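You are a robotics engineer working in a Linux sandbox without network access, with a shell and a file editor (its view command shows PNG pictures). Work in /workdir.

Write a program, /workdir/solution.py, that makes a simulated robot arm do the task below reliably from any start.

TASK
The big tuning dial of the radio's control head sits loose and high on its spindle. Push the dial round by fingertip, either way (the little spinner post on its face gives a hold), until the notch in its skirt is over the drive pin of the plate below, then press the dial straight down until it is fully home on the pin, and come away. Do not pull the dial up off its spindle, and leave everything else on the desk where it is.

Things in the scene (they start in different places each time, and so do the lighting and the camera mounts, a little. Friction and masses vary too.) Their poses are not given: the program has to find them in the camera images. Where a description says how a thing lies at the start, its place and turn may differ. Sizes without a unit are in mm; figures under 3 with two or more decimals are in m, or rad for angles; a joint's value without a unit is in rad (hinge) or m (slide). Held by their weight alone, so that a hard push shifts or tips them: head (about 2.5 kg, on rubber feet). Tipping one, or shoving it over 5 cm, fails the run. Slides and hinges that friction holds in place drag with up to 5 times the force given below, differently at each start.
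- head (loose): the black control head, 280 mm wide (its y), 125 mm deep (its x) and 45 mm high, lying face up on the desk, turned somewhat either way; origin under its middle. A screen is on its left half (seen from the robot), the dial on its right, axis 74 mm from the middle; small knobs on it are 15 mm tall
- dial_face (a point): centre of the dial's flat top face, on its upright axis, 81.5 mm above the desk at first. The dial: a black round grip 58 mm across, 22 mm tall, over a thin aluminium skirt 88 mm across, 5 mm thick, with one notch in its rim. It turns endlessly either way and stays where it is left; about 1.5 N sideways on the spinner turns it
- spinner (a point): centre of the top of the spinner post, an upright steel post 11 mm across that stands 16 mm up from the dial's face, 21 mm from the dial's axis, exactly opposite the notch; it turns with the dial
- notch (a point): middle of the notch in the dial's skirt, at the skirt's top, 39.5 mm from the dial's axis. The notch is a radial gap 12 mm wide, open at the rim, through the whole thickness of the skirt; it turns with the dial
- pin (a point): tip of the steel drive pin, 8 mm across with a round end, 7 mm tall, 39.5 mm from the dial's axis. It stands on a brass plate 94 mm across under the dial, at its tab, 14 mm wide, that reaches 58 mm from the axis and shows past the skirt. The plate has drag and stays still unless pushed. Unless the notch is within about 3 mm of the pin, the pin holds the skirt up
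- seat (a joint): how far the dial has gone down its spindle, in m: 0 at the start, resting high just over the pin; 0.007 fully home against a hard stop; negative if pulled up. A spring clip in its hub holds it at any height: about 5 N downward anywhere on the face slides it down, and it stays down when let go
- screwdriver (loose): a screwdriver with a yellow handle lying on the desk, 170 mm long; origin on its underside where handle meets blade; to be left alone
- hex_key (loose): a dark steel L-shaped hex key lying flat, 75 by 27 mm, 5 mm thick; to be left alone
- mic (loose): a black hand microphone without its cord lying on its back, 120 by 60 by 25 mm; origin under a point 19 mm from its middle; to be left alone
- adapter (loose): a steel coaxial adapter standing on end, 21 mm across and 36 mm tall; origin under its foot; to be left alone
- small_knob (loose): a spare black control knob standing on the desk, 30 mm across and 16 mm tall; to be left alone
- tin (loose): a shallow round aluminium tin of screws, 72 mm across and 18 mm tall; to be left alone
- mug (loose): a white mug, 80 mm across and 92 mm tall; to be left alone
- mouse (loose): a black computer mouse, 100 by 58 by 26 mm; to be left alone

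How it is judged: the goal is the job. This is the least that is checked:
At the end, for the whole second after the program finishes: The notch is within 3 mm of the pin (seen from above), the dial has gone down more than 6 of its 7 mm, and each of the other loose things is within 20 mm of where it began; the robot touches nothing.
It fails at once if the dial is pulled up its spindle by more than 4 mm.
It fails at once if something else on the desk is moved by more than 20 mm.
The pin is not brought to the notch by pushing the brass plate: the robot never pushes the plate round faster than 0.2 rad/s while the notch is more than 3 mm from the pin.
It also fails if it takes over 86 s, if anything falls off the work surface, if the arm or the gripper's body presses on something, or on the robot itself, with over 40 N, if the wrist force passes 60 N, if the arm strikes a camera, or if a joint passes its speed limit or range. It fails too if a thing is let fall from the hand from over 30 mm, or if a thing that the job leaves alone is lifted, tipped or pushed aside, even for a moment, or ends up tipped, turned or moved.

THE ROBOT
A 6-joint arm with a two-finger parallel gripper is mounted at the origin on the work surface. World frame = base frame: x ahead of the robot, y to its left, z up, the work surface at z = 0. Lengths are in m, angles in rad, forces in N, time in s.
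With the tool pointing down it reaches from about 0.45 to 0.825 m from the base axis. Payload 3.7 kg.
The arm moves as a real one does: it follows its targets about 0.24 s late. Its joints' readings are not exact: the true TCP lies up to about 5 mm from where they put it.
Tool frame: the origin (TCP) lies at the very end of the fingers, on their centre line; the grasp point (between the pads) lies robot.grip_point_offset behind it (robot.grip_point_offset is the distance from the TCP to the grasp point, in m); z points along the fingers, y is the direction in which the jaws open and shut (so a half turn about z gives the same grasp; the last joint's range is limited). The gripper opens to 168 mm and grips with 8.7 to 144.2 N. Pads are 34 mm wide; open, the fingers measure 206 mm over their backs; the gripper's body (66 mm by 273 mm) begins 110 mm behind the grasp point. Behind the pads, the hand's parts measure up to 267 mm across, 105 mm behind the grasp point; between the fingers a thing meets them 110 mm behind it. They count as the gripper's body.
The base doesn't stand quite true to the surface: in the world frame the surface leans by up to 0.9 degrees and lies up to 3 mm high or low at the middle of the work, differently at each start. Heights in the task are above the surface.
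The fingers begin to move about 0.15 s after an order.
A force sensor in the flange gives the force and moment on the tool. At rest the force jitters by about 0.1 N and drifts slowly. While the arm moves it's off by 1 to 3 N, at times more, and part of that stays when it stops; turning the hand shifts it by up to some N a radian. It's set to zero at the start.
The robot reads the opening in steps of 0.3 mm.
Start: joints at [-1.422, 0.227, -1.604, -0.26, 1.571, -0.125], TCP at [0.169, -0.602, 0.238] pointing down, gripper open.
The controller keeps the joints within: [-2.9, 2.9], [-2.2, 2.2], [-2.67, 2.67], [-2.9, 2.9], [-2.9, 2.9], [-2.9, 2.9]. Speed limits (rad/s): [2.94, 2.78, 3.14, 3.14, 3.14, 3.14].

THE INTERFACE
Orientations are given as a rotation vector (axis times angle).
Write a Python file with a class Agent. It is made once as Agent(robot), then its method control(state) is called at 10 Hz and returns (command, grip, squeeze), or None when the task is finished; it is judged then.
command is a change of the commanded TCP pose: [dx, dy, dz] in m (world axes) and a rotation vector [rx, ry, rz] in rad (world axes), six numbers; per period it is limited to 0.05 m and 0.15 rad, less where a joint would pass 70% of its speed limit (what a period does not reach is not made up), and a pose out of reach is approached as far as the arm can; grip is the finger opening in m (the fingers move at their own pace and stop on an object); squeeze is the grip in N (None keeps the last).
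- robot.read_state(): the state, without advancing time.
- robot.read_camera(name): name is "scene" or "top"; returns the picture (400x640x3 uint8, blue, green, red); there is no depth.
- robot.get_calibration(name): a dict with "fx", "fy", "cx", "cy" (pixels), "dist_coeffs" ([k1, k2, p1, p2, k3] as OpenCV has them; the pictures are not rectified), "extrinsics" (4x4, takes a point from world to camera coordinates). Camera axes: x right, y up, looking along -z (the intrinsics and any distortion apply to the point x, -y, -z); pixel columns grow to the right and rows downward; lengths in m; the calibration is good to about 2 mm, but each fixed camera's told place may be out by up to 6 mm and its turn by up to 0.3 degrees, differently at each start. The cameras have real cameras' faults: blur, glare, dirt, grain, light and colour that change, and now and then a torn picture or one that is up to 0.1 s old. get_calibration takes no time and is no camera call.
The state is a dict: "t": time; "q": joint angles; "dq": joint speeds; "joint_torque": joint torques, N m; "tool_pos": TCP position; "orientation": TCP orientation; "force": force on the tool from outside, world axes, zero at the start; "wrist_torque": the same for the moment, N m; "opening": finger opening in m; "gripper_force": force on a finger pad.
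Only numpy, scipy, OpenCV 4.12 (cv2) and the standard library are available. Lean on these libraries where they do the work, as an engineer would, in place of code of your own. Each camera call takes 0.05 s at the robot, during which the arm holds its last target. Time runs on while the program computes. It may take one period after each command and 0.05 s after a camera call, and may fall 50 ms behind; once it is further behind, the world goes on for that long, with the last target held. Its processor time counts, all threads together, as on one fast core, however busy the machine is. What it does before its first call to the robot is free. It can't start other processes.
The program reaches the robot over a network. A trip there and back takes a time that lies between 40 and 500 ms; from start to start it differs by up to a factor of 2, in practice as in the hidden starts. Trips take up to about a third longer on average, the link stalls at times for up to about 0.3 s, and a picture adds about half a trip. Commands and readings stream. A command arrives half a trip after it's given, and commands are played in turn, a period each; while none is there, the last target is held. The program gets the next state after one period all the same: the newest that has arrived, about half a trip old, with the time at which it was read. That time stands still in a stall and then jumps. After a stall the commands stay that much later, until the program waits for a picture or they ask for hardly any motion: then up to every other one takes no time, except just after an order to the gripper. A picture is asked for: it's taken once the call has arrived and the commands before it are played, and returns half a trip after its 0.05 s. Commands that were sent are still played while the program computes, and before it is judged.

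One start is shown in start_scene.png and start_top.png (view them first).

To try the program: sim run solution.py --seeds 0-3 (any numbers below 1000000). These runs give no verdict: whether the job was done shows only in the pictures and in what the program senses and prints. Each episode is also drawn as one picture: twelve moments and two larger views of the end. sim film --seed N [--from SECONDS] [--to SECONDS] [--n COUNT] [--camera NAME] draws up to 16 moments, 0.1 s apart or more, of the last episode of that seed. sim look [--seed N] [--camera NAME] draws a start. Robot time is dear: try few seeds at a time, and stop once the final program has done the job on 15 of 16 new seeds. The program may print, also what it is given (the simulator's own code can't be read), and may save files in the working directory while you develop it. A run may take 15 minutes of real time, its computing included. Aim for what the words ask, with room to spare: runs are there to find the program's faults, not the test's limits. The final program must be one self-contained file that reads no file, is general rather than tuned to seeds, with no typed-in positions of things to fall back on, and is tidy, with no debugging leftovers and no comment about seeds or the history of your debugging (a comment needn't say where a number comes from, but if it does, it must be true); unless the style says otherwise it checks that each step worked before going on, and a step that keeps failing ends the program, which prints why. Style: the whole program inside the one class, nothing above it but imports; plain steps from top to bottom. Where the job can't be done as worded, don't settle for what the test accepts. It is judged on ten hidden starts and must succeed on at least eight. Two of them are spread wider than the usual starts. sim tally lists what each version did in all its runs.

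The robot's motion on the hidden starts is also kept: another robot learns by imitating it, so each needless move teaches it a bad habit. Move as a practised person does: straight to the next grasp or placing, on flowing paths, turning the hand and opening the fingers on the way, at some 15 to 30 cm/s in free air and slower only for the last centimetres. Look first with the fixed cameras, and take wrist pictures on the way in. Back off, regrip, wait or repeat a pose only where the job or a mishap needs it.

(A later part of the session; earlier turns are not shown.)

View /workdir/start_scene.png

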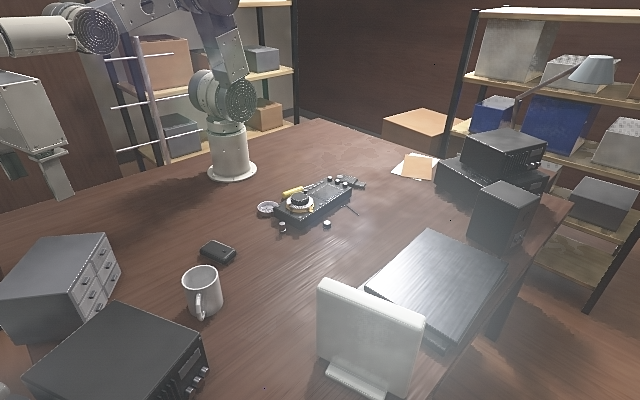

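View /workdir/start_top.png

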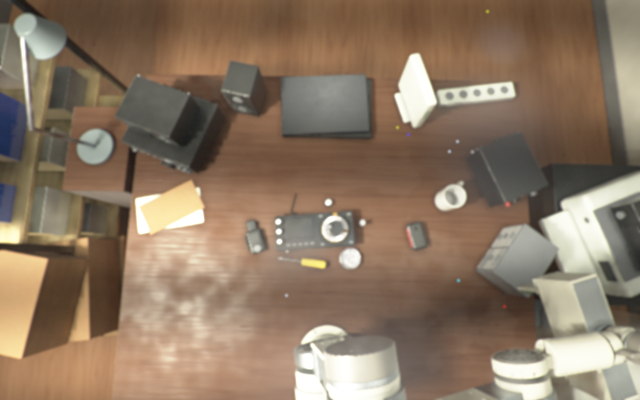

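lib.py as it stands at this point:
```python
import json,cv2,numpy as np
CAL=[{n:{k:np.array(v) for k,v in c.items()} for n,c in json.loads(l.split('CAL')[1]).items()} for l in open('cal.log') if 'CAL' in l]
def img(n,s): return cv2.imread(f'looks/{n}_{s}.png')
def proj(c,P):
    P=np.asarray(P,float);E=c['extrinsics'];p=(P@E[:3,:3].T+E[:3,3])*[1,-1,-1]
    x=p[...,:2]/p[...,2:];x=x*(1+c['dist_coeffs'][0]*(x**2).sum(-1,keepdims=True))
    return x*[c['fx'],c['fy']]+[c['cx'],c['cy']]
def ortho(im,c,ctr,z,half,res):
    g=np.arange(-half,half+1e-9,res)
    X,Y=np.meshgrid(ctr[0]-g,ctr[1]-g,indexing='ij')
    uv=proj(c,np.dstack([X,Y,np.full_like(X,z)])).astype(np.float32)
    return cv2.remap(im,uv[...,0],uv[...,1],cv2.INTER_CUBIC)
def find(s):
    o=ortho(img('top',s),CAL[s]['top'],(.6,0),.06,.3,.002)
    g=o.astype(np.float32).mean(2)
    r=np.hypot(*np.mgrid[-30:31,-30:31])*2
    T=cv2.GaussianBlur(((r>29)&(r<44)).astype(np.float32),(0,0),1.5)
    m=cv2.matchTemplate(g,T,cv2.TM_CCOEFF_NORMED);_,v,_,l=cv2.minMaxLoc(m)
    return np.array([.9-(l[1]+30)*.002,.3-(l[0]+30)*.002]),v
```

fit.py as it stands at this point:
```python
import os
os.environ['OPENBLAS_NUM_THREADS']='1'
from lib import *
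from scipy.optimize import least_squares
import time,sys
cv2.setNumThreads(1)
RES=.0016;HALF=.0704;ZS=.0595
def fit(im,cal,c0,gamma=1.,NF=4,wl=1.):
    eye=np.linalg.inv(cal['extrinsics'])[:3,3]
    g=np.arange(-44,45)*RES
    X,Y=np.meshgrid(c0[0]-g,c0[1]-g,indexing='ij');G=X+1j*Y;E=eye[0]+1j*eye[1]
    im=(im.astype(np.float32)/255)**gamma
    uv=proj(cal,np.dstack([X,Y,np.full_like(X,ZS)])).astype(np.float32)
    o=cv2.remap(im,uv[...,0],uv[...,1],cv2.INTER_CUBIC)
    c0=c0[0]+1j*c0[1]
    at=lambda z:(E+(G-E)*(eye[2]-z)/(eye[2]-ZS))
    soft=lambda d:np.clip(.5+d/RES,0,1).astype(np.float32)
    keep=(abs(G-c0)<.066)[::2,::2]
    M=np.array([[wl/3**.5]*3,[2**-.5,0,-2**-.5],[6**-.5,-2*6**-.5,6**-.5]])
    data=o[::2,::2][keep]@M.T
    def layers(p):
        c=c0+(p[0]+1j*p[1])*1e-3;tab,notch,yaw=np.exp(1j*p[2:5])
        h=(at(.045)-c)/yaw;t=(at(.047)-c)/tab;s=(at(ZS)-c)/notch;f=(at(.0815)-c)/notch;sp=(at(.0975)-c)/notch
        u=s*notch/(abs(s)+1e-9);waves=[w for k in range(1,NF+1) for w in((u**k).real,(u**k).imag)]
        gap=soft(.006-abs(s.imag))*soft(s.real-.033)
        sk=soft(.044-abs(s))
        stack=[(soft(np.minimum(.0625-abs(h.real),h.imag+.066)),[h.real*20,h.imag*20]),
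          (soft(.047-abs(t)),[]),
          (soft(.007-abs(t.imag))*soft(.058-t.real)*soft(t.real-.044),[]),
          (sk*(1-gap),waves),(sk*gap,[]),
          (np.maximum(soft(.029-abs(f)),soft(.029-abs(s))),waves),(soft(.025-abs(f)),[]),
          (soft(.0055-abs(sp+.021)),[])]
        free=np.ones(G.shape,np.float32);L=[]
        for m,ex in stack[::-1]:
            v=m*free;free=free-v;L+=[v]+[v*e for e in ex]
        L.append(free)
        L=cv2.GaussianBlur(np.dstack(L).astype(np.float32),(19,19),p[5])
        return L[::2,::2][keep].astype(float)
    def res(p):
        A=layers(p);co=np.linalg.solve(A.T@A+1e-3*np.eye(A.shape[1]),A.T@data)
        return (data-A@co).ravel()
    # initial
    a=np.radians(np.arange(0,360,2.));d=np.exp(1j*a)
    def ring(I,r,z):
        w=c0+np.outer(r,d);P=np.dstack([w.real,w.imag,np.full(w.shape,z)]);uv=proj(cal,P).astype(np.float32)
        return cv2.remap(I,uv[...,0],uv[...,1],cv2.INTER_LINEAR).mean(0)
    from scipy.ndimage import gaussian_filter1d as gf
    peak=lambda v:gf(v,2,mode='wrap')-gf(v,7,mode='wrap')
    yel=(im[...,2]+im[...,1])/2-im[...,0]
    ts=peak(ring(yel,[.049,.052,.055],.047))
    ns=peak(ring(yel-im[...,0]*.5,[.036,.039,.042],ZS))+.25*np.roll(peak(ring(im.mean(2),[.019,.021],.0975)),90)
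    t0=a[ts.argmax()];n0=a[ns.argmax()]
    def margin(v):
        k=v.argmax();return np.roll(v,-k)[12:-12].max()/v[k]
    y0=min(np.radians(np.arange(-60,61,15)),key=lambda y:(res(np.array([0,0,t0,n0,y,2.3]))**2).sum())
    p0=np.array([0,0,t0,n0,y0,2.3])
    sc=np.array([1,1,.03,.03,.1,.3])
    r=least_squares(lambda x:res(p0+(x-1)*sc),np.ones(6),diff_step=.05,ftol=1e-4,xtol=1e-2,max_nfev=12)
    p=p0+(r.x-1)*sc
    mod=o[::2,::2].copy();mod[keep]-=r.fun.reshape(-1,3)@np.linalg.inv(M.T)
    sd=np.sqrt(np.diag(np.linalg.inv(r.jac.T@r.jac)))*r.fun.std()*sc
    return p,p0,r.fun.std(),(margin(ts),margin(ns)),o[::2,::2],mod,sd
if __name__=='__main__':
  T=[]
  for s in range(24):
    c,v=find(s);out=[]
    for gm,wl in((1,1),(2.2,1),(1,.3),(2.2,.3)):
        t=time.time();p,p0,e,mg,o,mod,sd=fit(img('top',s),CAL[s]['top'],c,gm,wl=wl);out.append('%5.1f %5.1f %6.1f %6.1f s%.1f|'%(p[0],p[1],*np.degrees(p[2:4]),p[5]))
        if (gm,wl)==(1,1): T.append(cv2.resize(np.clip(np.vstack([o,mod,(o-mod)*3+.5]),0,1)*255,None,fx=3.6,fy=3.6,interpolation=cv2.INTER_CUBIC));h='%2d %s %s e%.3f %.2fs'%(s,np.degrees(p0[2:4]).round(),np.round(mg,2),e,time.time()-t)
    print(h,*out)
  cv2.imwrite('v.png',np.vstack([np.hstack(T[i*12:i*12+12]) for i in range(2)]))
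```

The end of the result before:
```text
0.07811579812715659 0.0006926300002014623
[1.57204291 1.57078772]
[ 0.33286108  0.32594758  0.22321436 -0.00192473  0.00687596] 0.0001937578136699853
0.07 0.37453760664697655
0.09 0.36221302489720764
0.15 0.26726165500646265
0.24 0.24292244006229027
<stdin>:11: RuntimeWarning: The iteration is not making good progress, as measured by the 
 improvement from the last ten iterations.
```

```bash
cd /workdir; cat > solution.py <<'E'
import cv2
import numpy as np
from scipy.interpolate import BPoly
from scipy.ndimage import gaussian_filter1d
from scipy.optimize import least_squares
from scipy.spatial.transform import Rotation


class Agent:
    """Turns the dial by pushing its spinner post with a fingertip, then presses it home.

    Points on the desk are complex numbers, x + iy. A pose is [x, y, z, yaw] with the
    fingers pointing down; the jaws open at right angles to the yaw direction.
    """

    # The control head and its dial (m).
    HEAD_Z, PLATE_Z, SKIRT_Z, FACE_Z, POST_Z = 0.045, 0.047, 0.0595, 0.0815, 0.0975
    GRIP_R, SKIRT_R, PLATE_R, TAB_R = 0.029, 0.044, 0.047, 0.058
    CRANK, POST_R = 0.021, 0.0055

    # Fingertip heights and jaw openings (m).
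    FLANK_Z, PUSH_Z, CLEAR_Z = 0.071, 0.0865, 0.094
    ROUND_DIAL, ROUND_POST, BESIDE_POST = 0.090, 0.044, 0.020

    # How far things yield under load (m/N). The joint readings show only the arm's part.
    ARM_GIVE_SIDE, PAD_GIVE_SIDE = 0.25e-3, 0.045e-3
    ARM_GIVE_DOWN, PAD_GIVE_DOWN = 0.055e-3, 0.11e-3

    PERIOD = 0.1

    def __init__(self, robot):
        cv2.setNumThreads(1)
        self.robot = robot
        self.camera = robot.get_calibration("top")
        self.steps = self.run()

    def control(self, state):
        self.state = state
        return next(self.steps, None)

    # ------------------------------------------------------------------ the job

    def run(self):
        tool_x = Rotation.from_rotvec(self.state["orientation"]).apply([1, 0, 0])
        self.pose = np.array([*self.state["tool_pos"], np.arctan2(tool_x[1], tool_x[0])])
        self.opening, self.squeeze = self.state["opening"], 8.7
        try:
            self.look()
            self.plan_turn()
            yield from self.straddle_dial()
            yield from self.feel_axis()
            yield from self.turn_dial()
            yield from self.seat_dial()
            print("The dial is home on the pin.")
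        except RuntimeError as problem:
            print("Stopped:", problem)
        yield from self.come_away()

    def look(self):
        """Find the dial's axis and the directions of tab and notch; two pictures must agree."""
        seen = []
        for _ in range(8):
            new = self.measure(self.robot.read_camera("top"))
            if new is None:
                continue
            for old in seen:
                if np.all(abs(new - old) < [0.002, 0.04, 0.2]):
                    self.axis, tab, notch = (new + old) / 2
                    self.tab, self.notch = np.angle(tab), np.angle(notch)
                    return
            seen.append(new)
        raise RuntimeError("the top camera gives no steady view of the dial, its tab and its notch")

    def plan_turn(self):
        """Choose the way round and the hand's yaws so that the last joint stays in range."""
        middle = self.pose[3] + self.state["q"][5] + np.angle(self.axis / self.tool())
        low, high = middle - 2.7, middle + 2.7
        short = np.angle(np.exp(1j * (self.tab - self.notch)))
        options = []
        for turn in (short, short - np.copysign(2 * np.pi, short)):
            for end in self.tab + np.pi * np.array([-1, 0, 1]):
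                start = np.clip(end - turn, low, high)
                skew = abs(end - turn - start)
                if low < end < high and skew < 0.5:
                    options.append((abs(turn) + skew + 0.1 * abs(end - middle), turn, start, end))
        _, self.turn, self.start_yaw, self.end_yaw = min(options)

    def straddle_dial(self):
        """Swing over the desk and come down with a finger on either side of the dial's grip."""
        if self.camera is None:
            return
        height = self.pose[2]
        between = self.tool() / abs(self.tool()) + self.axis / abs(self.axis)
        between *= (abs(self.tool()) + abs(self.axis)) / 2 / abs(between)
        self.opening = self.ROUND_DIAL
        yield from self.glide(self.at(between, height, (self.pose[3] + self.end_yaw) / 2),
                              self.at(self.axis, height, self.end_yaw),
                              self.at(self.axis, 0.18, self.end_yaw),
                              self.at(self.axis, 0.13, self.end_yaw),
                              self.at(self.axis, self.FLANK_Z, self.end_yaw), speed=0.28)

    def feel_axis(self):
        """Close the jaws until a pad meets the grip: that places the axis across the tab's line.

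        Camera and arm together can be out by a centimetre, while the post must end within
        about a millimetre of that line.
        """
        yield from self.hold(2)
        self.opening = 0.080
        yield from self.settle(0.3)
        if self.load() > 0 and self.state["opening"] > 0.085:
            raise RuntimeError("a finger came down on the dial instead of beside it")
        across = 1j * np.exp(1j * self.end_yaw)
        rest = self.state["force"]
        while self.load() < 2.5:
            if self.state["opening"] < 2 * self.GRIP_R - 0.004:
                raise RuntimeError("the dial is not between the fingers")
            self.opening = max(self.opening, 0.052) - 0.0012
            yield from self.hold(1)
        push = self.along(complex(*(self.state["force"] - rest)[:2]), across)
        gap = self.state["opening"] / 2 - self.GRIP_R + self.PAD_GIVE_SIDE * abs(push)
        offset = self.along(self.tool() - self.axis, across) + np.sign(push) * gap
        self.axis += offset * across
        self.opening = min(self.state["opening"] + 0.008, self.ROUND_DIAL)
        yield from self.hold(2)

    def turn_dial(self):
        """Rise to the post and push it round until it stands opposite the tab."""
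        self.push_z = self.PUSH_Z
        post = self.axis - self.CRANK * np.exp(1j * self.notch)
        yield from self.glide(self.at(self.axis, self.CLEAR_Z, self.end_yaw),
                              self.at(self.axis, self.CLEAR_Z + 0.004, self.end_yaw),
                              self.at(post, self.CLEAR_Z + 0.004, self.start_yaw),
                              self.at(post, self.push_z, self.start_yaw),
                              speed=0.08, opening=self.ROUND_POST)
        self.squeeze = 30.0
        way = np.sign(self.turn)
        lead = self.BESIDE_POST / 2 - self.POST_R - 0.0007
        self.drag, raised = 0.0, False
        rest = self.state["force"][2]
        for done in self.ease(abs(self.turn) / 1.1 + 0.8):
            if self.state["opening"] > self.ROUND_POST - 0.004:
                if not raised and self.load() > 0 and self.state["force"][2] > rest + 1.5:
                    self.push_z += 0.004
                    raised = True
            else:
                self.drag += 0.3 * (self.load() - self.drag)
            outward = -np.exp(1j * (self.tab - (1 - done) * self.turn))
            ahead = done * (lead + 0.8 * self.ARM_GIVE_SIDE * min(self.drag, 8.0))
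            self.opening = np.interp(done, [0.03, 0.35], [self.ROUND_POST, self.BESIDE_POST])
            yield from self.step(self.at(self.axis + outward * (self.CRANK + 1j * way * ahead), self.push_z,
                                         self.start_yaw + done * (self.end_yaw - self.start_yaw)))
        yield from self.settle(0.5)
        yield from self.nudge_post(0.0, way)

    def nudge_post(self, angle, way):
        """Push the post the last bit, turning `way`, until the notch is `angle` past the tab."""
        forward = -1j * way * np.exp(1j * self.tab)
        for _ in range(6):
            pad = self.along(self.tool() - self.axis, forward) - self.state["opening"] / 2
            post = pad + self.POST_R - self.PAD_GIVE_SIDE * self.load()
            short = way * self.CRANK * np.sin(angle) - post
            if short < 0.0004:
                if self.load() == 0:
                    raise RuntimeError("the fingertip is not on the spinner post")
                return
            shift = short * np.array([forward.real, forward.imag, 0, 0])
            yield from self.glide(self.pose + shift, speed=0.01)
            yield from self.settle(0.6)
        raise RuntimeError("the dial does not turn")

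    def seat_dial(self):
        """Press the dial home; if the pin holds it up, try a little to either side."""
        way = np.sign(self.turn)
        if (yield from self.press()):
            return
        for angle in way * np.array([0.1, -0.1, 0.2, -0.2]):
            print("The pin holds the dial up; turning it a little.")
            beside = self.at(self.axis - self.CRANK * np.exp(1j * self.tab), self.push_z, self.end_yaw)
            yield from self.glide(self.at(self.axis, self.push_z, self.end_yaw), beside, speed=0.05)
            yield from self.settle(0.5)
            yield from self.nudge_post(angle, np.sign(angle))
            if (yield from self.press()):
                return
        raise RuntimeError("the dial does not go down over the pin")

    def press(self):
        """Press on the middle of the face, where it cannot turn; True if the dial went home."""
        yield from self.glide(self.at(self.axis, self.push_z, self.end_yaw), speed=0.06)
        yield from self.hold(2)
        rest = self.state["force"][2]
        give = self.PAD_GIVE_DOWN + self.ARM_GIVE_DOWN
        top, extra = None, 0.0
        for _ in range(100):
            force = self.state["force"][2] - rest
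            face = self.state["tool_pos"][2] + self.PAD_GIVE_DOWN * force
            if top is None and force > 3:
                top = face
            if force > 32:
                print(f"Pressed the dial down by {1000 * (top - face):.1f} mm.")
                return top - face > 0.005
            # However late the readings are, a target this far under the face limits the force.
            floor = face - 38 * give - extra
            if force > 3 and self.pose[2] - floor < 0.0002:
                extra += 0.0001
            yield from self.step(self.at(self.axis, max(self.pose[2] - 0.001, min(floor, self.pose[2])), self.end_yaw))
        raise RuntimeError("the fingertips do not meet the dial's face")

    def come_away(self):
        """Lift the fingers straight up, clear of the post."""
        if self.pose[2] < 0.15:
            yield from self.glide(np.array([*self.pose[:2], 0.16, self.pose[3]]), speed=0.18)
            yield from self.hold(3)

    # ------------------------------------------------------------------ moving

    @staticmethod
    def at(point, z, yaw):
        return np.array([point.real, point.imag, z, yaw])

    @staticmethod
    def along(vector, direction):
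        return (vector / direction).real

    def tool(self):
        return complex(*self.state["tool_pos"][:2])

    def load(self):
        """Force on the fingers; the robot reports the mean of the two pads."""
        return 2 * self.state["gripper_force"]

    def step(self, pose):
        change, self.pose = pose - self.pose, pose
        yield [*change[:3], 0.0, 0.0, change[3]], float(self.opening), self.squeeze

    def hold(self, periods):
        for _ in range(periods):
            yield from self.step(self.pose)

    def settle(self, seconds):
        """Hold until readings at least `seconds` newer show the arm at rest."""
        start = self.state["t"]
        while self.state["t"] < start + 3:
            yield from self.hold(1)
            if self.state["t"] > start + seconds and abs(self.state["dq"]).max() < 0.006:
                return

    def ease(self, seconds):
        """Progress from 0 to 1, a value per period, with a soft start and stop."""
        count = max(3, int(np.ceil(seconds / self.PERIOD)))
        time = (np.arange(count) + 0.5) * self.PERIOD
        rate = np.minimum(np.minimum(time / 0.5, time[::-1] / 0.9), 1)
        return np.cumsum(rate) / rate.sum()

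    def glide(self, *poses, speed, opening=None):
        """Follow the Bezier curve that `poses` shape, at up to `speed` and 1.3 rad/s."""
        curve = BPoly(np.array([self.pose, *poses])[:, None], [0, 1])(np.linspace(0, 1, 200))
        cost = np.linalg.norm(np.diff(curve, axis=0) / [speed, speed, speed, 1.3], axis=1)
        time = np.concatenate([[0], np.cumsum(cost)])
        first = self.opening
        for done in self.ease(time[-1] + min(0.7, 1.7 * time[-1] ** 0.5 - time[-1] if time[-1] < 0.7 else 0.7)):
            if opening is not None:
                self.opening = np.interp(done, [0.5, 0.9], [first, opening])
            yield from self.step(np.array([np.interp(done * time[-1], time, row) for row in curve.T]))

    # ------------------------------------------------------------------ seeing

    def sample(self, picture, points, z):
        """The picture's colours at a 2-D array of desk points, all at height z."""
        cam = self.camera
        world = np.stack([points.real, points.imag, np.full(points.shape, z), np.ones(points.shape)], -1)
        local = world @ np.asarray(cam["extrinsics"])[:3].T * [1, -1, -1]
        matrix = np.array([[cam["fx"], 0, cam["cx"]], [0, cam["fy"], cam["cy"]], [0, 0, 1]], float)
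        pixels = cv2.projectPoints(local.reshape(-1, 3), np.zeros(3), np.zeros(3), matrix,
                                   np.asarray(cam["dist_coeffs"], float))[0]
        return cv2.remap(picture, pixels.reshape(*points.shape, 2).astype(np.float32), None, cv2.INTER_CUBIC)

    @staticmethod
    def grid(centre, cells, pitch):
        line = np.arange(-cells, cells + 1) * pitch
        return centre + line[:, None] + 1j * line

    def measure(self, picture):
        """[axis, tab direction, notch direction] from one picture, or None if they do not show."""
        picture = (picture.astype(np.float32) / 255) ** 2.2
        axis = self.find_ring(picture)
        if axis is None:
            return None
        yellow = (picture[..., 1] + picture[..., 2]) / 2 - picture[..., 0]
        tab = self.find_spot(self.bumps(yellow, axis, [0.049, 0.052, 0.055], self.PLATE_Z))
        gap = self.bumps(yellow - picture[..., 0] / 2, axis, [0.036, 0.039, 0.042], self.SKIRT_Z)
        post = self.bumps(picture.mean(2), axis, [-0.019, -0.021], self.POST_Z)
        notch = self.find_spot(gap + post / 4)
        if tab is None or notch is None:
            return None
        axis, tab = self.fit_dial(picture, axis, tab, notch)
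        return np.array([axis, np.exp(1j * tab), np.exp(1j * notch)])

    def find_ring(self, picture):
        """Centre of the bright skirt round the dark grip, anywhere in reach ahead of the robot."""
        desk = self.grid(0.6, 130, 0.003)
        grey = self.sample(picture.mean(2) ** (1 / 2.2), desk, self.SKIRT_Z)
        radius = abs(self.grid(0, 20, 0.003))
        ring = cv2.GaussianBlur(np.float32((radius > self.GRIP_R) & (radius < self.SKIRT_R)), (0, 0), 1)
        match = cv2.matchTemplate(grey, ring, cv2.TM_CCOEFF_NORMED)
        self.dbg_match = match
        return desk[20:-20, 20:-20].flat[match.argmax()] if match.max() > 0.45 else None

    def bumps(self, channel, axis, radii, z):
        """Narrow peaks of a picture channel round the axis, a value per degree."""
        circle = axis + np.outer(radii, np.exp(1j * np.radians(np.arange(360))))
        profile = self.sample(channel, circle, z).mean(0)
        return gaussian_filter1d(profile, 4, mode="wrap") - gaussian_filter1d(profile, 14, mode="wrap")

    def find_spot(self, profile):
        """Angle of the profile's peak, or None if it does not stand out."""
        best = profile.argmax()
        rival = np.roll(profile, -best)[25:-25].max()
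        self.dbg_spot.append(rival / profile[best]) if hasattr(self, "dbg_spot") else None
        return np.radians(best) if rival < 0.8 * profile[best] else None

    def fit_dial(self, picture, axis, tab, notch):
        """Refine axis and tab by fitting a blurred drawing of the parts, their colours left free."""
        pitch = 0.0016
        patch = self.grid(axis, 44, pitch)
        used = (abs(patch - axis) < 0.066)[::2, ::2]
        grey_and_hues = np.array([[0.25, 0.25, 0.25], [0.71, 0, -0.71], [0.41, -0.82, 0.41]])
        seen = self.sample(picture, patch, self.SKIRT_Z)[::2, ::2][used] @ grey_and_hues.T
        eye = np.linalg.inv(self.camera["extrinsics"])[:3, 3]
        nadir = complex(*eye[:2])

        def inside(*depths):
            return np.clip(0.5 + np.min(depths, axis=0) / pitch, 0, 1)

        def misfit(values):
            x, y, tab_angle, head_angle, blur = values

            def plane(z, angle):
                points = nadir + (patch - nadir) * (eye[2] - z) / (eye[2] - self.SKIRT_Z)
                return (points - complex(x, y)) * np.exp(-1j * angle)

            head, plate = plane(self.HEAD_Z, head_angle), plane(self.PLATE_Z, tab_angle)
            skirt, face, post = (plane(z, notch) for z in (self.SKIRT_Z, self.FACE_Z, self.POST_Z))
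            bearing = np.angle(skirt)
            sheen = [wave(k * bearing) for k in range(1, 5) for wave in (np.cos, np.sin)]
            parts = [  # from the top down: outline, and the shadings it may have
                (inside(self.POST_R - abs(post + self.CRANK)), []),
                (inside(0.025 - abs(face)), []),
                (inside(self.GRIP_R - np.minimum(abs(face), abs(skirt))), sheen),
                (inside(0.006 - abs(skirt.imag), skirt.real - 0.033, self.SKIRT_R - abs(skirt)), []),
                (inside(self.SKIRT_R - abs(skirt)), sheen),
                (inside(0.007 - abs(plate.imag), self.TAB_R - plate.real, plate.real - self.SKIRT_R), []),
                (inside(self.PLATE_R - abs(plate)), []),
                (inside(0.0625 - abs(head.real), head.imag + 0.066), [20 * head.real, 20 * head.imag]),
            ]
            bare, layers = np.ones(patch.shape), []
            for outline, shadings in parts:
                shown = outline * bare
                bare = bare - shown
                layers += [shown] + [shown * shading for shading in shadings]
            drawing = cv2.GaussianBlur(np.float32(np.dstack(layers + [bare])), (19, 19), blur)
            basis = drawing[::2, ::2][used].astype(float)
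            colours = np.linalg.solve(basis.T @ basis + 1e-3 * np.eye(basis.shape[1]), basis.T @ seen)
            return (seen - basis @ colours).ravel()

        guesses = [np.array([axis.real, axis.imag, tab, head, 2.4]) for head in np.linspace(-1, 1, 9)]
        guess = min(guesses, key=lambda values: np.linalg.norm(misfit(values)))
        unit = np.array([0.001, 0.001, 0.03, 0.1, 0.3])
        fit = least_squares(lambda steps: misfit(guess + (steps - 10) * unit), np.full(5, 10.0),
                            diff_step=0.005, ftol=1e-4, xtol=1e-3, max_nfev=10)
        x, y, tab = (guess + (fit.x - 10) * unit)[:3]
        return complex(x, y), tab
E
cat > tv.py <<'E'
import os,sys,time
os.environ['OPENBLAS_NUM_THREADS']='1'
from lib import *
from solution import Agent
class R:
    def get_calibration(s,n): return s.c
T=[];r=R()
for s in range(140):
    r.c=CAL[s if s<24 else 0]['top'];a=Agent(r);a.dbg_spot=[];t=time.time();m=a.measure(img('top',s));t=time.time()-t
    M=a.dbg_match.copy();b=M.max();k=np.unravel_index(M.argmax(),M.shape);cv2.circle(M,(int(k[1]),int(k[0])),10,0,-1)
    print(s,'%.2f %.2f'%(b,M.max()),np.round(a.dbg_spot,2),'%.2fs'%t,None if m is None else (np.round(m[0],4),np.degrees(np.angle(m[1:])).round(1)))
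    c=a.find_ring((img('top',s).astype(np.float32)/255)**2.2) if m is None else m[0]
    if c is None:c=.5+0j
    o=ortho(img('top',s),r.c,(c.real,c.imag),.0595,.075,.001)
    if m is not None:
        for d,col in((m[1],(0,0,255)),(m[2],(0,255,0))): cv2.line(o,(int(75-d.imag*62),int(75-d.real*62)),(int(75-d.imag*75),int(75-d.real*75)),col,1)
    cv2.putText(o,str(s),(2,14),0,.5,(255,0,0),1);T.append(o)
cv2.imwrite('v.png',np.vstack([np.hstack(T[i*14:i*14+14]) for i in range(10)]))
E
python3 tv.py
```

View /workdir/v.png

```text
0 0.76 0.41 [0.07 0.4 ] 0.30s (np.complex128(0.4852-0.0665j), array([  -3.9, -112. ]))
1 0.75 0.37 [0.05 0.41] 0.19s (np.complex128(0.6249+0.0861j), array([ -5.7, 168. ]))
2 0.73 0.42 [0.06 0.79] 0.22s (np.complex128(0.551-0.0023j), array([  -2.9, -135. ]))
3 0.74 0.43 [0.09 0.41] 0.18s (np.complex128(0.5821-0.05j), array([  -1.9, -172. ]))
4 0.80 0.41 [0.08 0.33] 0.19s (np.complex128(0.4891-0.1081j), array([-30., 120.]))
5 0.75 0.41 [0.06 0.3 ] 0.16s (np.complex128(0.5049-0.0896j), array([-26.3, 158. ]))
6 0.77 0.36 [0.07 0.32] 0.16s (np.complex128(0.4761+0.028j), array([  53.5, -130. ]))
7 0.78 0.38 [0.2  0.37] 0.15s (np.complex128(0.5458+0.1062j), array([ -36.7, -124. ]))
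8 0.78 0.43 [0.06 0.55] 0.18s (np.complex128(0.5302+0.0721j), array([  40.9, -176. ]))
9 0.73 0.41 [0.22 0.42] 0.26s (np.complex128(0.5955-0.0177j), array([  6.4, -97. ]))
10 0.77 0.44 [0.05 0.19] 0.20s (np.complex128(0.5554-0.1215j), array([-10.2,  91. ]))
11 0.67 0.40 [0.31 0.32] 0.20s (np.complex128(0.4776-0.0406j), array([-20.3, -87. ]))
12 0.80 0.40 [0.07 0.21] 0.21s (np.complex128(0.4736-0.0178j), array([-16., 120.]))
13 0.76 0.41 [0.07 0.54] 0.20s (np.complex128(0.5625+0.0969j), array([-29.2, -90. ]))
14 0.75 0.41 [0.11 0.48] 0.18s (np.complex128(0.5148-0.1417j), array([  24.4, -150. ]))
15 0.78 0.41 [0.06 0.13] 0.23s (np.complex128(0.4993+0.1307j), array([-21.4,  84. ]))
16 0.79 0.43 [0.07 0.14] 0.23s (np.complex128(0.4548-0.0097j), array([13.7, 90. ]))
17 0.76 0.39 [0.06 0.31] 0.19s (np.complex128(0.5789-0.1991j), array([-12.4, 163. ]))
18 0.72 0.36 [0.18 0.24] 0.28s (np.complex128(0.5491+0.0604j), array([  2.1, 174. ]))
19 0.83 0.42 [0.05 0.22] 0.19s (np.complex128(0.5005-0.0479j), array([ -38.5, -157. ]))
20 0.77 0.39 [0.06 0.15] 0.19s (np.complex128(0.4428+0.0198j), array([-14.5,  83. ]))
21 0.76 0.41 [0.07 0.6 ] 0.18s (np.complex128(0.5136+0.0999j), array([ 13.3, -70. ]))
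22 0.72 0.42 [0.09 0.38] 0.18s (np.complex128(0.4625+0.0093j), array([ 25.7, -48. ]))
23 0.82 0.37 [0.15 0.28] 0.20s (np.complex128(0.4715+0.1032j), array([   6.3, -104. ]))
24 0.77 0.41 [0.03 0.94] 0.05s None
25 0.78 0.43 [0.05 0.4 ] 0.21s (np.complex128(0.5802-0.09j), array([-22.8, 128. ]))
26 0.74 0.41 [0.04 0.4 ] 0.19s (np.complex128(0.4606-0.2138j), array([  21.9, -158. ]))
27 0.71 0.43 [0.04 0.41] 0.19s (np.complex128(0.539-0.0701j), array([  11., -131.]))
28 0.81 0.44 [0.06 0.32] 0.20s (np.complex128(0.5045+0.1185j), array([-15.5, 157. ]))
29 0.80 0.39 [0.13 0.79] 0.19s (np.complex128(0.5602-0.1289j), array([-16.9,  87. ]))
30 0.77 0.37 [0.1  0.62] 0.21s (np.complex128(0.5391-0.0209j), array([  13.9, -105. ]))
31 0.78 0.39 [0.09 0.29] 0.16s (np.complex128(0.4941-0.1422j), array([-17.3,  54. ]))
32 0.78 0.43 [0.09 0.33] 0.21s (np.complex128(0.5631+0.0584j), array([ -5.3, -95. ]))
33 0.75 0.43 [0.04 0.21] 0.21s (np.complex128(0.634-0.1198j), array([  6., 154.]))
34 0.81 0.44 [0.07 0.63] 0.20s (np.complex128(0.4306+0.1098j), array([  15.8, -113. ]))
35 0.80 0.40 [0.08 0.26] 0.23s (np.complex128(0.6262-0.1353j), array([-12.5,  89. ]))
36 0.79 0.38 [0.05 0.17] 0.20s (np.complex128(0.5032-0.0011j), array([  3.6, 180. ]))
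37 0.79 0.41 [0.08 0.14] 0.19s (np.complex128(0.5678+0.0602j), array([  25.3, -152. ]))
38 0.76 0.41 [0.05 0.31] 0.15s (np.complex128(0.5613-0.1101j), array([ 43.6, 103. ]))
39 0.79 0.38 [0.05 0.27] 0.20s (np.complex128(0.5463-0.0151j), array([ -21.7, -140. ]))
40 0.78 0.40 [0.08 0.27] 0.19s (np.complex128(0.4425-0.0632j), array([ -16.6, -114. ]))
41 0.85 0.40 [0.08 0.19] 0.20s (np.complex128(0.5857+0.111j), array([  52.1, -176. ]))
42 0.80 0.42 [0.06 0.58] 0.21s (np.complex128(0.5223-0.0064j), array([-29.8, -88. ]))
43 0.81 0.39 [0.03 0.16] 0.23s (np.complex128(0.4455-0.1295j), array([ -3., 114.]))
44 0.75 0.39 [0.05 0.53] 0.23s (np.complex128(0.5264-0.0042j), array([ 26.3, -60. ]))
45 0.71 0.40 [0.2  0.68] 0.25s (np.complex128(0.5139-0.1712j), array([  19.9, -101. ]))
46 0.77 0.43 [0.04 0.33] 0.19s (np.complex128(0.5007-0.1499j), array([ 9.7, 77. ]))
47 0.80 0.43 [0.06 0.19] 0.24s (np.complex128(0.4513-0.0937j), array([-20.,  97.]))
48 0.74 0.47 [0.08 0.92] 0.05s None
49 0.81 0.41 [0.04 0.12] 0.22s (np.complex128(0.552+0.0606j), array([19.2, 88. ]))
50 0.81 0.43 [0.06 0.36] 0.16s (np.complex128(0.513+0.0571j), array([  21.6, -107. ]))
51 0.79 0.40 [0.03 0.53] 0.22s (np.complex128(0.4302-0.1909j), array([-10.6,  91. ]))
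52 0.77 0.44 [0.08 0.91] 0.05s None
53 0.81 0.41 [0.05 0.17] 0.21s (np.complex128(0.5093+0.0034j), array([ -27.2, -149. ]))
54 0.72 0.44 [0.15 0.28] 0.27s (np.complex128(0.6112-0.0005j), array([-26.1, 171. ]))
55 0.78 0.40 [0.04 0.3 ] 0.18s (np.complex128(0.58-0.0161j), array([ -31.8, -157. ]))
56 0.70 0.43 [0.16 0.12] 0.25s (np.complex128(0.5228-0.0702j), array([ 17.7, 143. ]))
57 0.81 0.40 [0.05 0.27] 0.20s (np.complex128(0.4458-0.0262j), array([-27.4,  88. ]))
58 0.77 0.43 [0.11 0.17] 0.26s (np.complex128(0.6096+0.0748j), array([ 27.6, 117. ]))
59 0.76 0.40 [0.11 0.29] 0.20s (np.complex128(0.4422-0.0787j), array([-48.6,  75. ]))
60 0.77 0.42 [0.12 0.37] 0.22s (np.complex128(0.6889-0.1386j), array([  52.8, -136. ]))
61 0.76 0.41 [0.12 0.89] 0.05s None
62 0.74 0.42 [0.08 0.53] 0.20s (np.complex128(0.6356+0.0259j), array([  21.9, -120. ]))
63 0.74 0.41 [0.1  0.25] 0.19s (np.complex128(0.5643+0.0532j), array([  3., 131.]))
64 0.77 0.45 [0.06 0.26] 0.21s (np.complex128(0.4572+0.0228j), array([ 6.1, 84. ]))
65 0.68 0.44 [0.44 0.76] 0.22s (np.complex128(0.5958-0.1005j), array([  16., -164.]))
66 0.82 0.38 [0.09 0.9 ] 0.05s None
67 0.78 0.40 [0.03 0.15] 0.20s (np.complex128(0.5122-0.0778j), array([  20.5, -177. ]))
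68 0.81 0.40 [0.03 0.53] 0.21s (np.complex128(0.5383+0.0421j), array([  35.9, -127. ]))
69 0.77 0.41 [0.1 0.9] 0.05s None
70 0.83 0.36 [0.04 0.12] 0.18s (np.complex128(0.5943-0.0442j), array([  31.6, -170. ]))
71 0.83 0.41 [0.07 0.2 ] 0.18s (np.complex128(0.4862-0.026j), array([  2.7, 107. ]))
72 0.76 0.42 [0.04 0.27] 0.25s (np.complex128(0.5312-0.1865j), array([ -3.8, 130. ]))
73 0.76 0.41 [0.08 0.16] 0.19s (np.complex128(0.5634-0.1947j), array([-18.1,  79. ]))
74 0.76 0.43 [0.06 0.28] 0.17s (np.complex128(0.4891-0.0161j), array([  10.3, -164. ]))
75 0.74 0.41 [0.03 0.53] 0.19s (np.complex128(0.4996-0.1406j), array([  26.5, -122. ]))
76 0.81 0.39 [0.08 0.36] 0.27s (np.complex128(0.533+0.0959j), array([ -1.5, 166. ]))
77 0.80 0.39 [0.08 0.23] 0.29s (np.complex128(0.5645-0.152j), array([-29.4, 140. ]))
78 0.76 0.40 [0.09 0.16] 0.22s (np.complex128(0.5935-0.0358j), array([ -22., -176.]))
79 0.77 0.43 [0.12 0.48] 0.17s (np.complex128(0.6157-0.0209j), array([ -7.6, 118. ]))
80 0.78 0.41 [0.02 0.35] 0.20s (np.complex128(0.5896-0.0497j), array([ 32.8, 155. ]))
81 0.76 0.38 [0.05 0.4 ] 0.30s (np.complex128(0.6536-0.0039j), array([  22.2, -148. ]))
82 0.74 0.39 [0.04 0.76] 0.26s (np.complex128(0.6907-0.0472j), array([ 14.4, -65. ]))
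83 0.84 0.40 [0.26 0.22] 0.16s (np.complex128(0.5252-0.1996j), array([-32.4, 105. ]))
84 0.78 0.41 [0.07 0.82] 0.05s None
85 0.76 0.40 [0.04 0.22] 0.18s (np.complex128(0.472-0.0245j), array([  10.5, -125. ]))
86 0.73 0.42 [0.2  0.42] 0.23s (np.complex128(0.5185-0.1702j), array([ -16.9, -124. ]))
87 0.81 0.41 [0.19 0.21] 0.21s (np.complex128(0.5216+0.0261j), array([-21.7,  95. ]))
88 0.79 0.39 [0.04 0.2 ] 0.18s (np.complex128(0.4808+0.028j), array([-0.6, 89. ]))
89 0.81 0.42 [0.07 0.37] 0.17s (np.complex128(0.5215-0.0422j), array([  -4., -100.]))
90 0.72 0.46 [0.03 0.24] 0.22s (np.complex128(0.4474-0.0506j), array([ 21.2, 113. ]))
91 0.76 0.39 [0.17 0.86] 0.05s None
92 0.77 0.44 [0.4  0.76] 0.23s (np.complex128(0.4575-0.0793j), array([ -44.2, -120. ]))
93 0.82 0.39 [0.04 0.15] 0.20s (np.complex128(0.4412-0.0387j), array([-14.1,  62. ]))
94 0.77 0.40 [0.06 0.2 ] 0.20s (np.complex128(0.6104-0.007j), array([-13.5, 134. ]))
95 0.76 0.42 [0.11 0.5 ] 0.20s (np.complex128(0.5108-0.035j), array([-16.1, 172. ]))
96 0.81 0.38 [0.04 0.41] 0.17s (np.complex128(0.5083-0.0028j), array([  11., -127.]))
97 0.69 0.44 [0.1  0.29] 0.22s (np.complex128(0.5005-0.0137j), array([  6.8, -98. ]))
98 0.79 0.42 [0.11 0.27] 0.25s (np.complex128(0.5755-0.0766j), array([-43.1, 132. ]))
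99 0.79 0.39 [0.05 0.44] 0.20s (np.complex128(0.6291+0.0037j), array([  31.7, -136. ]))
100 0.76 0.39 [0.06 0.27] 0.24s (np.complex128(0.543-0.0086j), array([  27.9, -154. ]))
101 0.75 0.37 [0.07 0.69] 0.22s (np.complex128(0.4862-0.1001j), array([-24.3, -98. ]))
102 0.78 0.40 [0.02 0.43] 0.18s (np.complex128(0.6045-0.05j), array([  3.7, 169. ]))
103 0.78 0.42 [0.08 0.34] 0.27s (np.complex128(0.5177+0.0278j), array([ 54.2, 134. ]))
104 0.80 0.41 [0.06 0.22] 0.17s (np.complex128(0.5599-0.0424j), array([  -9.8, -125. ]))
105 0.76 0.40 [0.09 0.23] 0.17s (np.complex128(0.4885-0.0363j), array([-27.2,  99. ]))
106 0.82 0.41 [0.06 0.34] 0.15s (np.complex128(0.5668-0.1178j), array([16.6, 97. ]))
107 0.77 0.41 [0.03 0.2 ] 0.17s (np.complex128(0.4929-0.0933j), array([-0., 90.]))
108 0.81 0.40 [0.1  0.15] 0.18s (np.complex128(0.5614-0.1381j), array([-33.2,  72. ]))
109 0.76 0.45 [0.1  0.18] 0.27s (np.complex128(0.4802+0.0617j), array([ -5.3, 108. ]))
110 0.76 0.41 [0.11 0.89] 0.06s None
111 0.75 0.41 [0.02 0.56] 0.18s (np.complex128(0.6075-0.1401j), array([ 33.6, 118. ]))
112 0.76 0.41 [0.16 0.25] 0.21s (np.complex128(0.5818-0.0301j), array([-39.9, 167. ]))
113 0.77 0.40 [0.08 0.59] 0.23s (np.complex128(0.4378-0.229j), array([-18.2, -86. ]))
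114 0.70 0.42 [0.09 0.99] 0.06s None
115 0.79 0.40 [0.25 0.33] 0.21s (np.complex128(0.5795-0.1194j), array([-35.8,  91. ]))
116 0.80 0.43 [0.07 0.25] 0.23s (np.complex128(0.5417-0.041j), array([   4.6, -152. ]))
117 0.75 0.42 [0.08 0.5 ] 0.17s (np.complex128(0.5033-0.0974j), array([-13.5, 129. ]))
118 0.75 0.37 [0.08 0.19] 0.19s (np.complex128(0.4726-0.0319j), array([-5.3, 76. ]))
119 0.76 0.38 [0.11 0.2 ] 0.21s (np.complex128(0.5657-0.0851j), array([-14.2,  48. ]))
120 0.82 0.39 [0.11 0.28] 0.26s (np.complex128(0.6437-0.114j), array([  25.6, -145. ]))
121 0.79 0.41 [0.08 0.62] 0.21s (np.complex128(0.5831+0.0079j), array([ 37.3, -86. ]))
122 0.78 0.42 [0.05 0.18] 0.19s (np.complex128(0.5208-0.1901j), array([ -2.9, 165. ]))
123 0.77 0.44 [0.1  0.64] 0.22s (np.complex128(0.578-0.1998j), array([ -24.8, -121. ]))
124 0.81 0.44 [0.04 0.75] 0.23s (np.complex128(0.5802-0.0714j), array([  -6.6, -102. ]))
125 0.78 0.41 [0.03 0.39] 0.17s (np.complex128(0.5311-0.1545j), array([ -38.1, -130. ]))
126 0.77 0.40 [0.03 0.09] 0.22s (np.complex128(0.4955-0.0312j), array([-14.8, 103. ]))
127 0.77 0.41 [0.04 0.77] 0.18s (np.complex128(0.5108-0.086j), array([  -9.4, -159. ]))
128 0.79 0.43 [0.07 0.3 ] 0.26s (np.complex128(0.6699-0.0028j), array([  -3.9, -137. ]))
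129 0.73 0.42 [0.07 0.33] 0.22s (np.complex128(0.5414-0.1942j), array([  21.9, -112. ]))
130 0.77 0.40 [0.03 0.28] 0.15s (np.complex128(0.546-0.2282j), array([-10.9, 151. ]))
131 0.79 0.40 [0.14 0.57] 0.19s (np.complex128(0.4708-0.0948j), array([ -61.1, -113. ]))
132 0.82 0.43 [0.07 0.23] 0.17s (np.complex128(0.5108+0.0537j), array([  28.6, -143. ]))
133 0.72 0.39 [0.02 0.26] 0.16s (np.complex128(0.5109-0.1531j), array([  3., 126.]))
134 0.81 0.42 [0.16 0.94] 0.04s None
135 0.77 0.38 [0.1  0.28] 0.27s (np.complex128(0.6315+0.0403j), array([ 21.7, 154. ]))
136 0.79 0.43 [0.08 0.17] 0.20s (np.complex128(0.5228-0.0686j), array([  30.3, -165. ]))
137 0.80 0.43 [0.04 0.6 ] 0.22s (np.complex128(0.6498-0.0075j), array([  32.1, -150. ]))
138 0.74 0.41 [0.1  0.52] 0.28s (np.complex128(0.6082+0.0651j), array([  40.6, -135. ]))
139 0.79 0.43 [0.02 0.64] 0.19s (np.complex128(0.5738+0.0744j), array([19.9, 87. ]))
```

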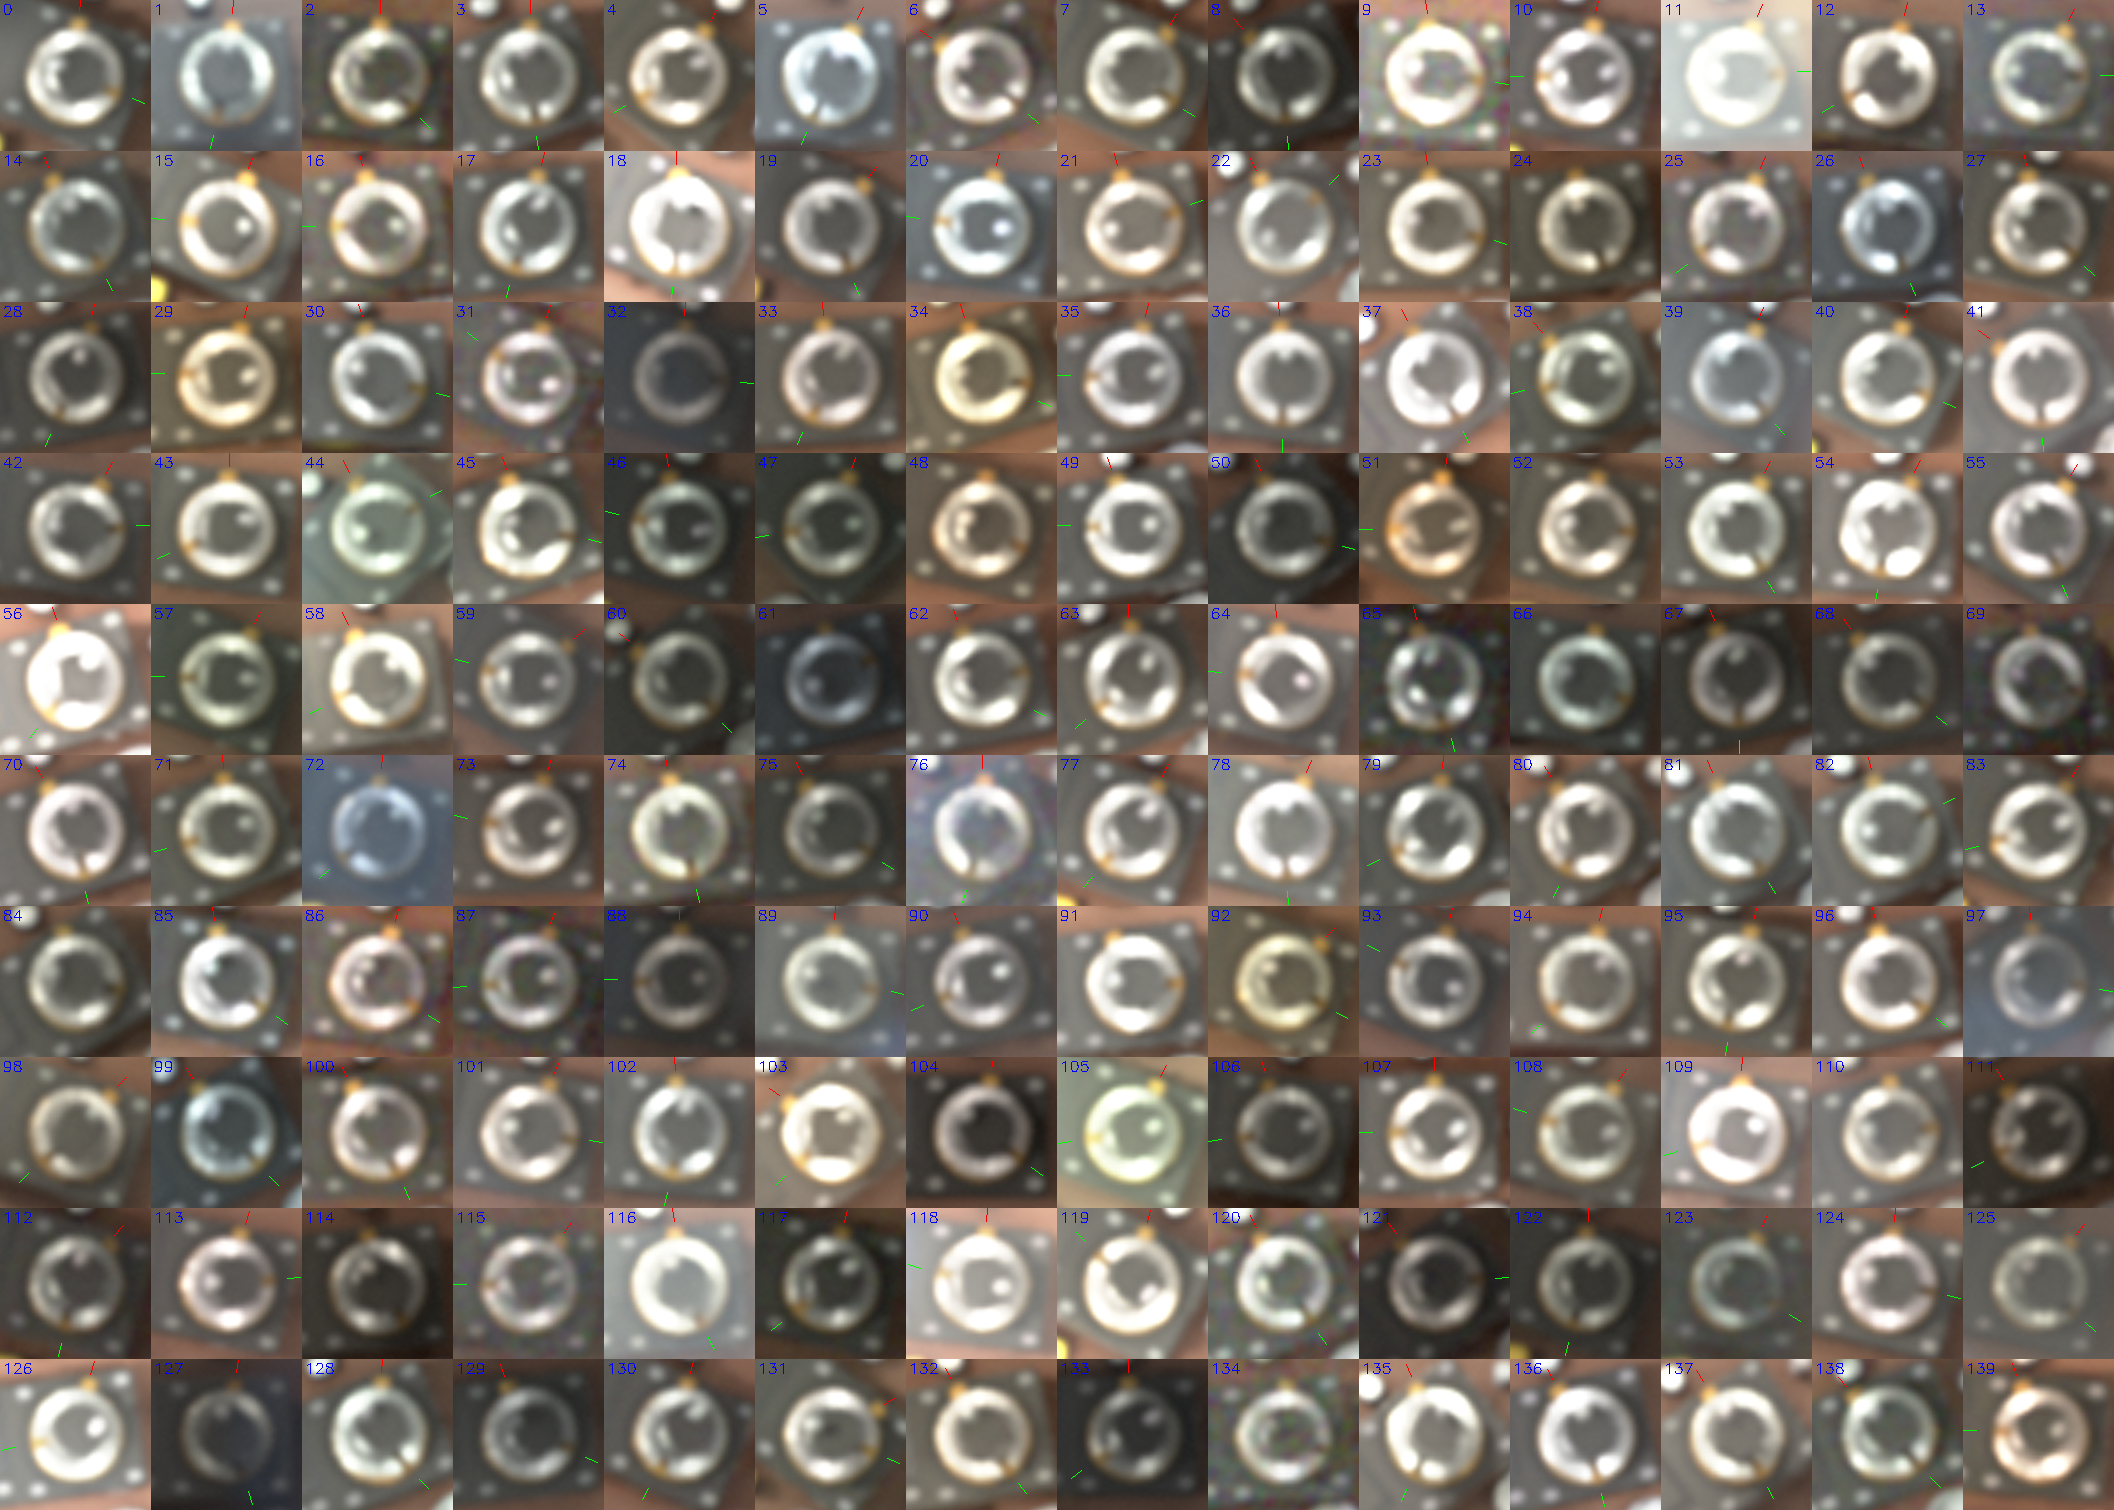

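```bash
cd /workdir; cat > tn.py <<'E'
import os,itertools
os.environ['OPENBLAS_NUM_THREADS']='1'
from lib import *
from solution import Agent
class R:
    def get_calibration(s,n): return s.c
r=R();F=[]
for s in range(140):
    r.c=CAL[s if s<24 else 0]['top'];a=Agent(r);im=img('top',s).astype(np.float32)/255;ax=a.find_ring(im**2.2);f={}
    for nm,I in(('g',im),('log',np.log(im+.05))):
        y=(I[...,1]+I[...,2])/2-I[...,0]
        f[nm]=[a.bumps(y,ax,[.036,.039,.042],.0595),a.bumps(-I.mean(2),ax,[.036,.039,.042],.0595),a.bumps(I.mean(2),ax,[-.019,-.021],.0975),a.bumps(y,ax,[.049,.052,.055],.047)]
    F.append(f)
def mg(v):
    k=v.argmax();return np.roll(v,-k)[25:-25].max()/v[k],k
ref=np.array([mg(f['g'][0]+.3*f['g'][1]+.25*f['g'][2])[1] for f in F])
for nm in('g','log'):
  print('tab',np.sort([mg(f[nm][3])[0] for f in F])[-4:].round(2))
  for wd,wp in itertools.product((.15,.3,.5,1),(.1,.25,.5)):
    m=np.array([mg(f[nm][0]+wd*f[nm][1]+wp*f[nm][2]) for f in F]);d=(m[:,1]-ref+180)%360-180
    print(nm,wd,wp,np.sort(m[:,0])[-5:].round(2),np.argsort(m[:,0])[-3:],np.median(m[:,0]).round(2),abs(d).max())
E
python3 tn.py
```

```text
tab [0.42 0.42 0.46 0.49]
g 0.15 0.1 [0.52 0.56 0.57 0.58 0.59] [  2 110 127] 0.2 1.0
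g 0.15 0.25 [0.48 0.49 0.52 0.6  0.62] [ 2 34 62] 0.19 1.0
g 0.15 0.5 [0.52 0.52 0.52 0.84 0.91] [29 34 62] 0.21 2.0
g 0.3 0.1 [0.49 0.49 0.51 0.53 0.58] [ 69 110 127] 0.21 1.0
g 0.3 0.25 [0.44 0.45 0.46 0.48 0.59] [110  69  62] 0.2 0.0
g 0.3 0.5 [0.44 0.45 0.51 0.53 0.8 ] [ 34 111  62] 0.21 1.0
g 0.5 0.1 [0.51 0.52 0.54 0.56 0.58] [ 69  62 127] 0.24 2.0
g 0.5 0.25 [0.48 0.51 0.52 0.55 0.62] [ 69 111  62] 0.23 1.0
g 0.5 0.5 [0.47 0.49 0.49 0.63 0.76] [123 111  62] 0.22 1.0
g 1 0.1 [0.59 0.59 0.7  0.8  0.81] [ 62 111 123] 0.29 2.0
g 1 0.25 [0.58 0.59 0.73 0.78 0.81] [ 62 123 111] 0.28 2.0
g 1 0.5 [0.55 0.59 0.73 0.8  0.84] [123  62 111] 0.27 2.0
tab [0.68 0.68 0.68 1.  ]
log 0.15 0.1 [0.3  0.32 0.33 0.34 0.43] [ 69  76 127] 0.13 2.0
log 0.15 0.25 [0.31 0.32 0.33 0.33 0.36] [ 65 127  76] 0.14 1.0
log 0.15 0.5 [0.39 0.4  0.45 0.45 0.45] [ 6  3 65] 0.17 1.0
log 0.3 0.1 [0.27 0.32 0.34 0.35 0.4 ] [ 65  69 127] 0.15 2.0
log 0.3 0.25 [0.28 0.32 0.33 0.34 0.37] [ 65  69 111] 0.15 1.0
log 0.3 0.5 [0.34 0.35 0.37 0.41 0.45] [  6  65 111] 0.17 1.0
log 0.5 0.1 [0.37 0.37 0.37 0.37 0.43] [ 69 127 111] 0.18 2.0
log 0.5 0.25 [0.32 0.35 0.36 0.36 0.46] [ 69 123 111] 0.18 1.0
log 0.5 0.5 [0.33 0.34 0.35 0.37 0.52] [123  65 111] 0.19 1.0
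log 1 0.1 [0.4  0.4  0.46 0.54 0.64] [ 58 123 111] 0.24 2.0
log 1 0.25 [0.38 0.39 0.45 0.53 0.65] [ 58 123 111] 0.23 2.0
log 1 0.5 [0.38 0.38 0.44 0.5  0.67] [ 58 123 111] 0.22 2.0
```

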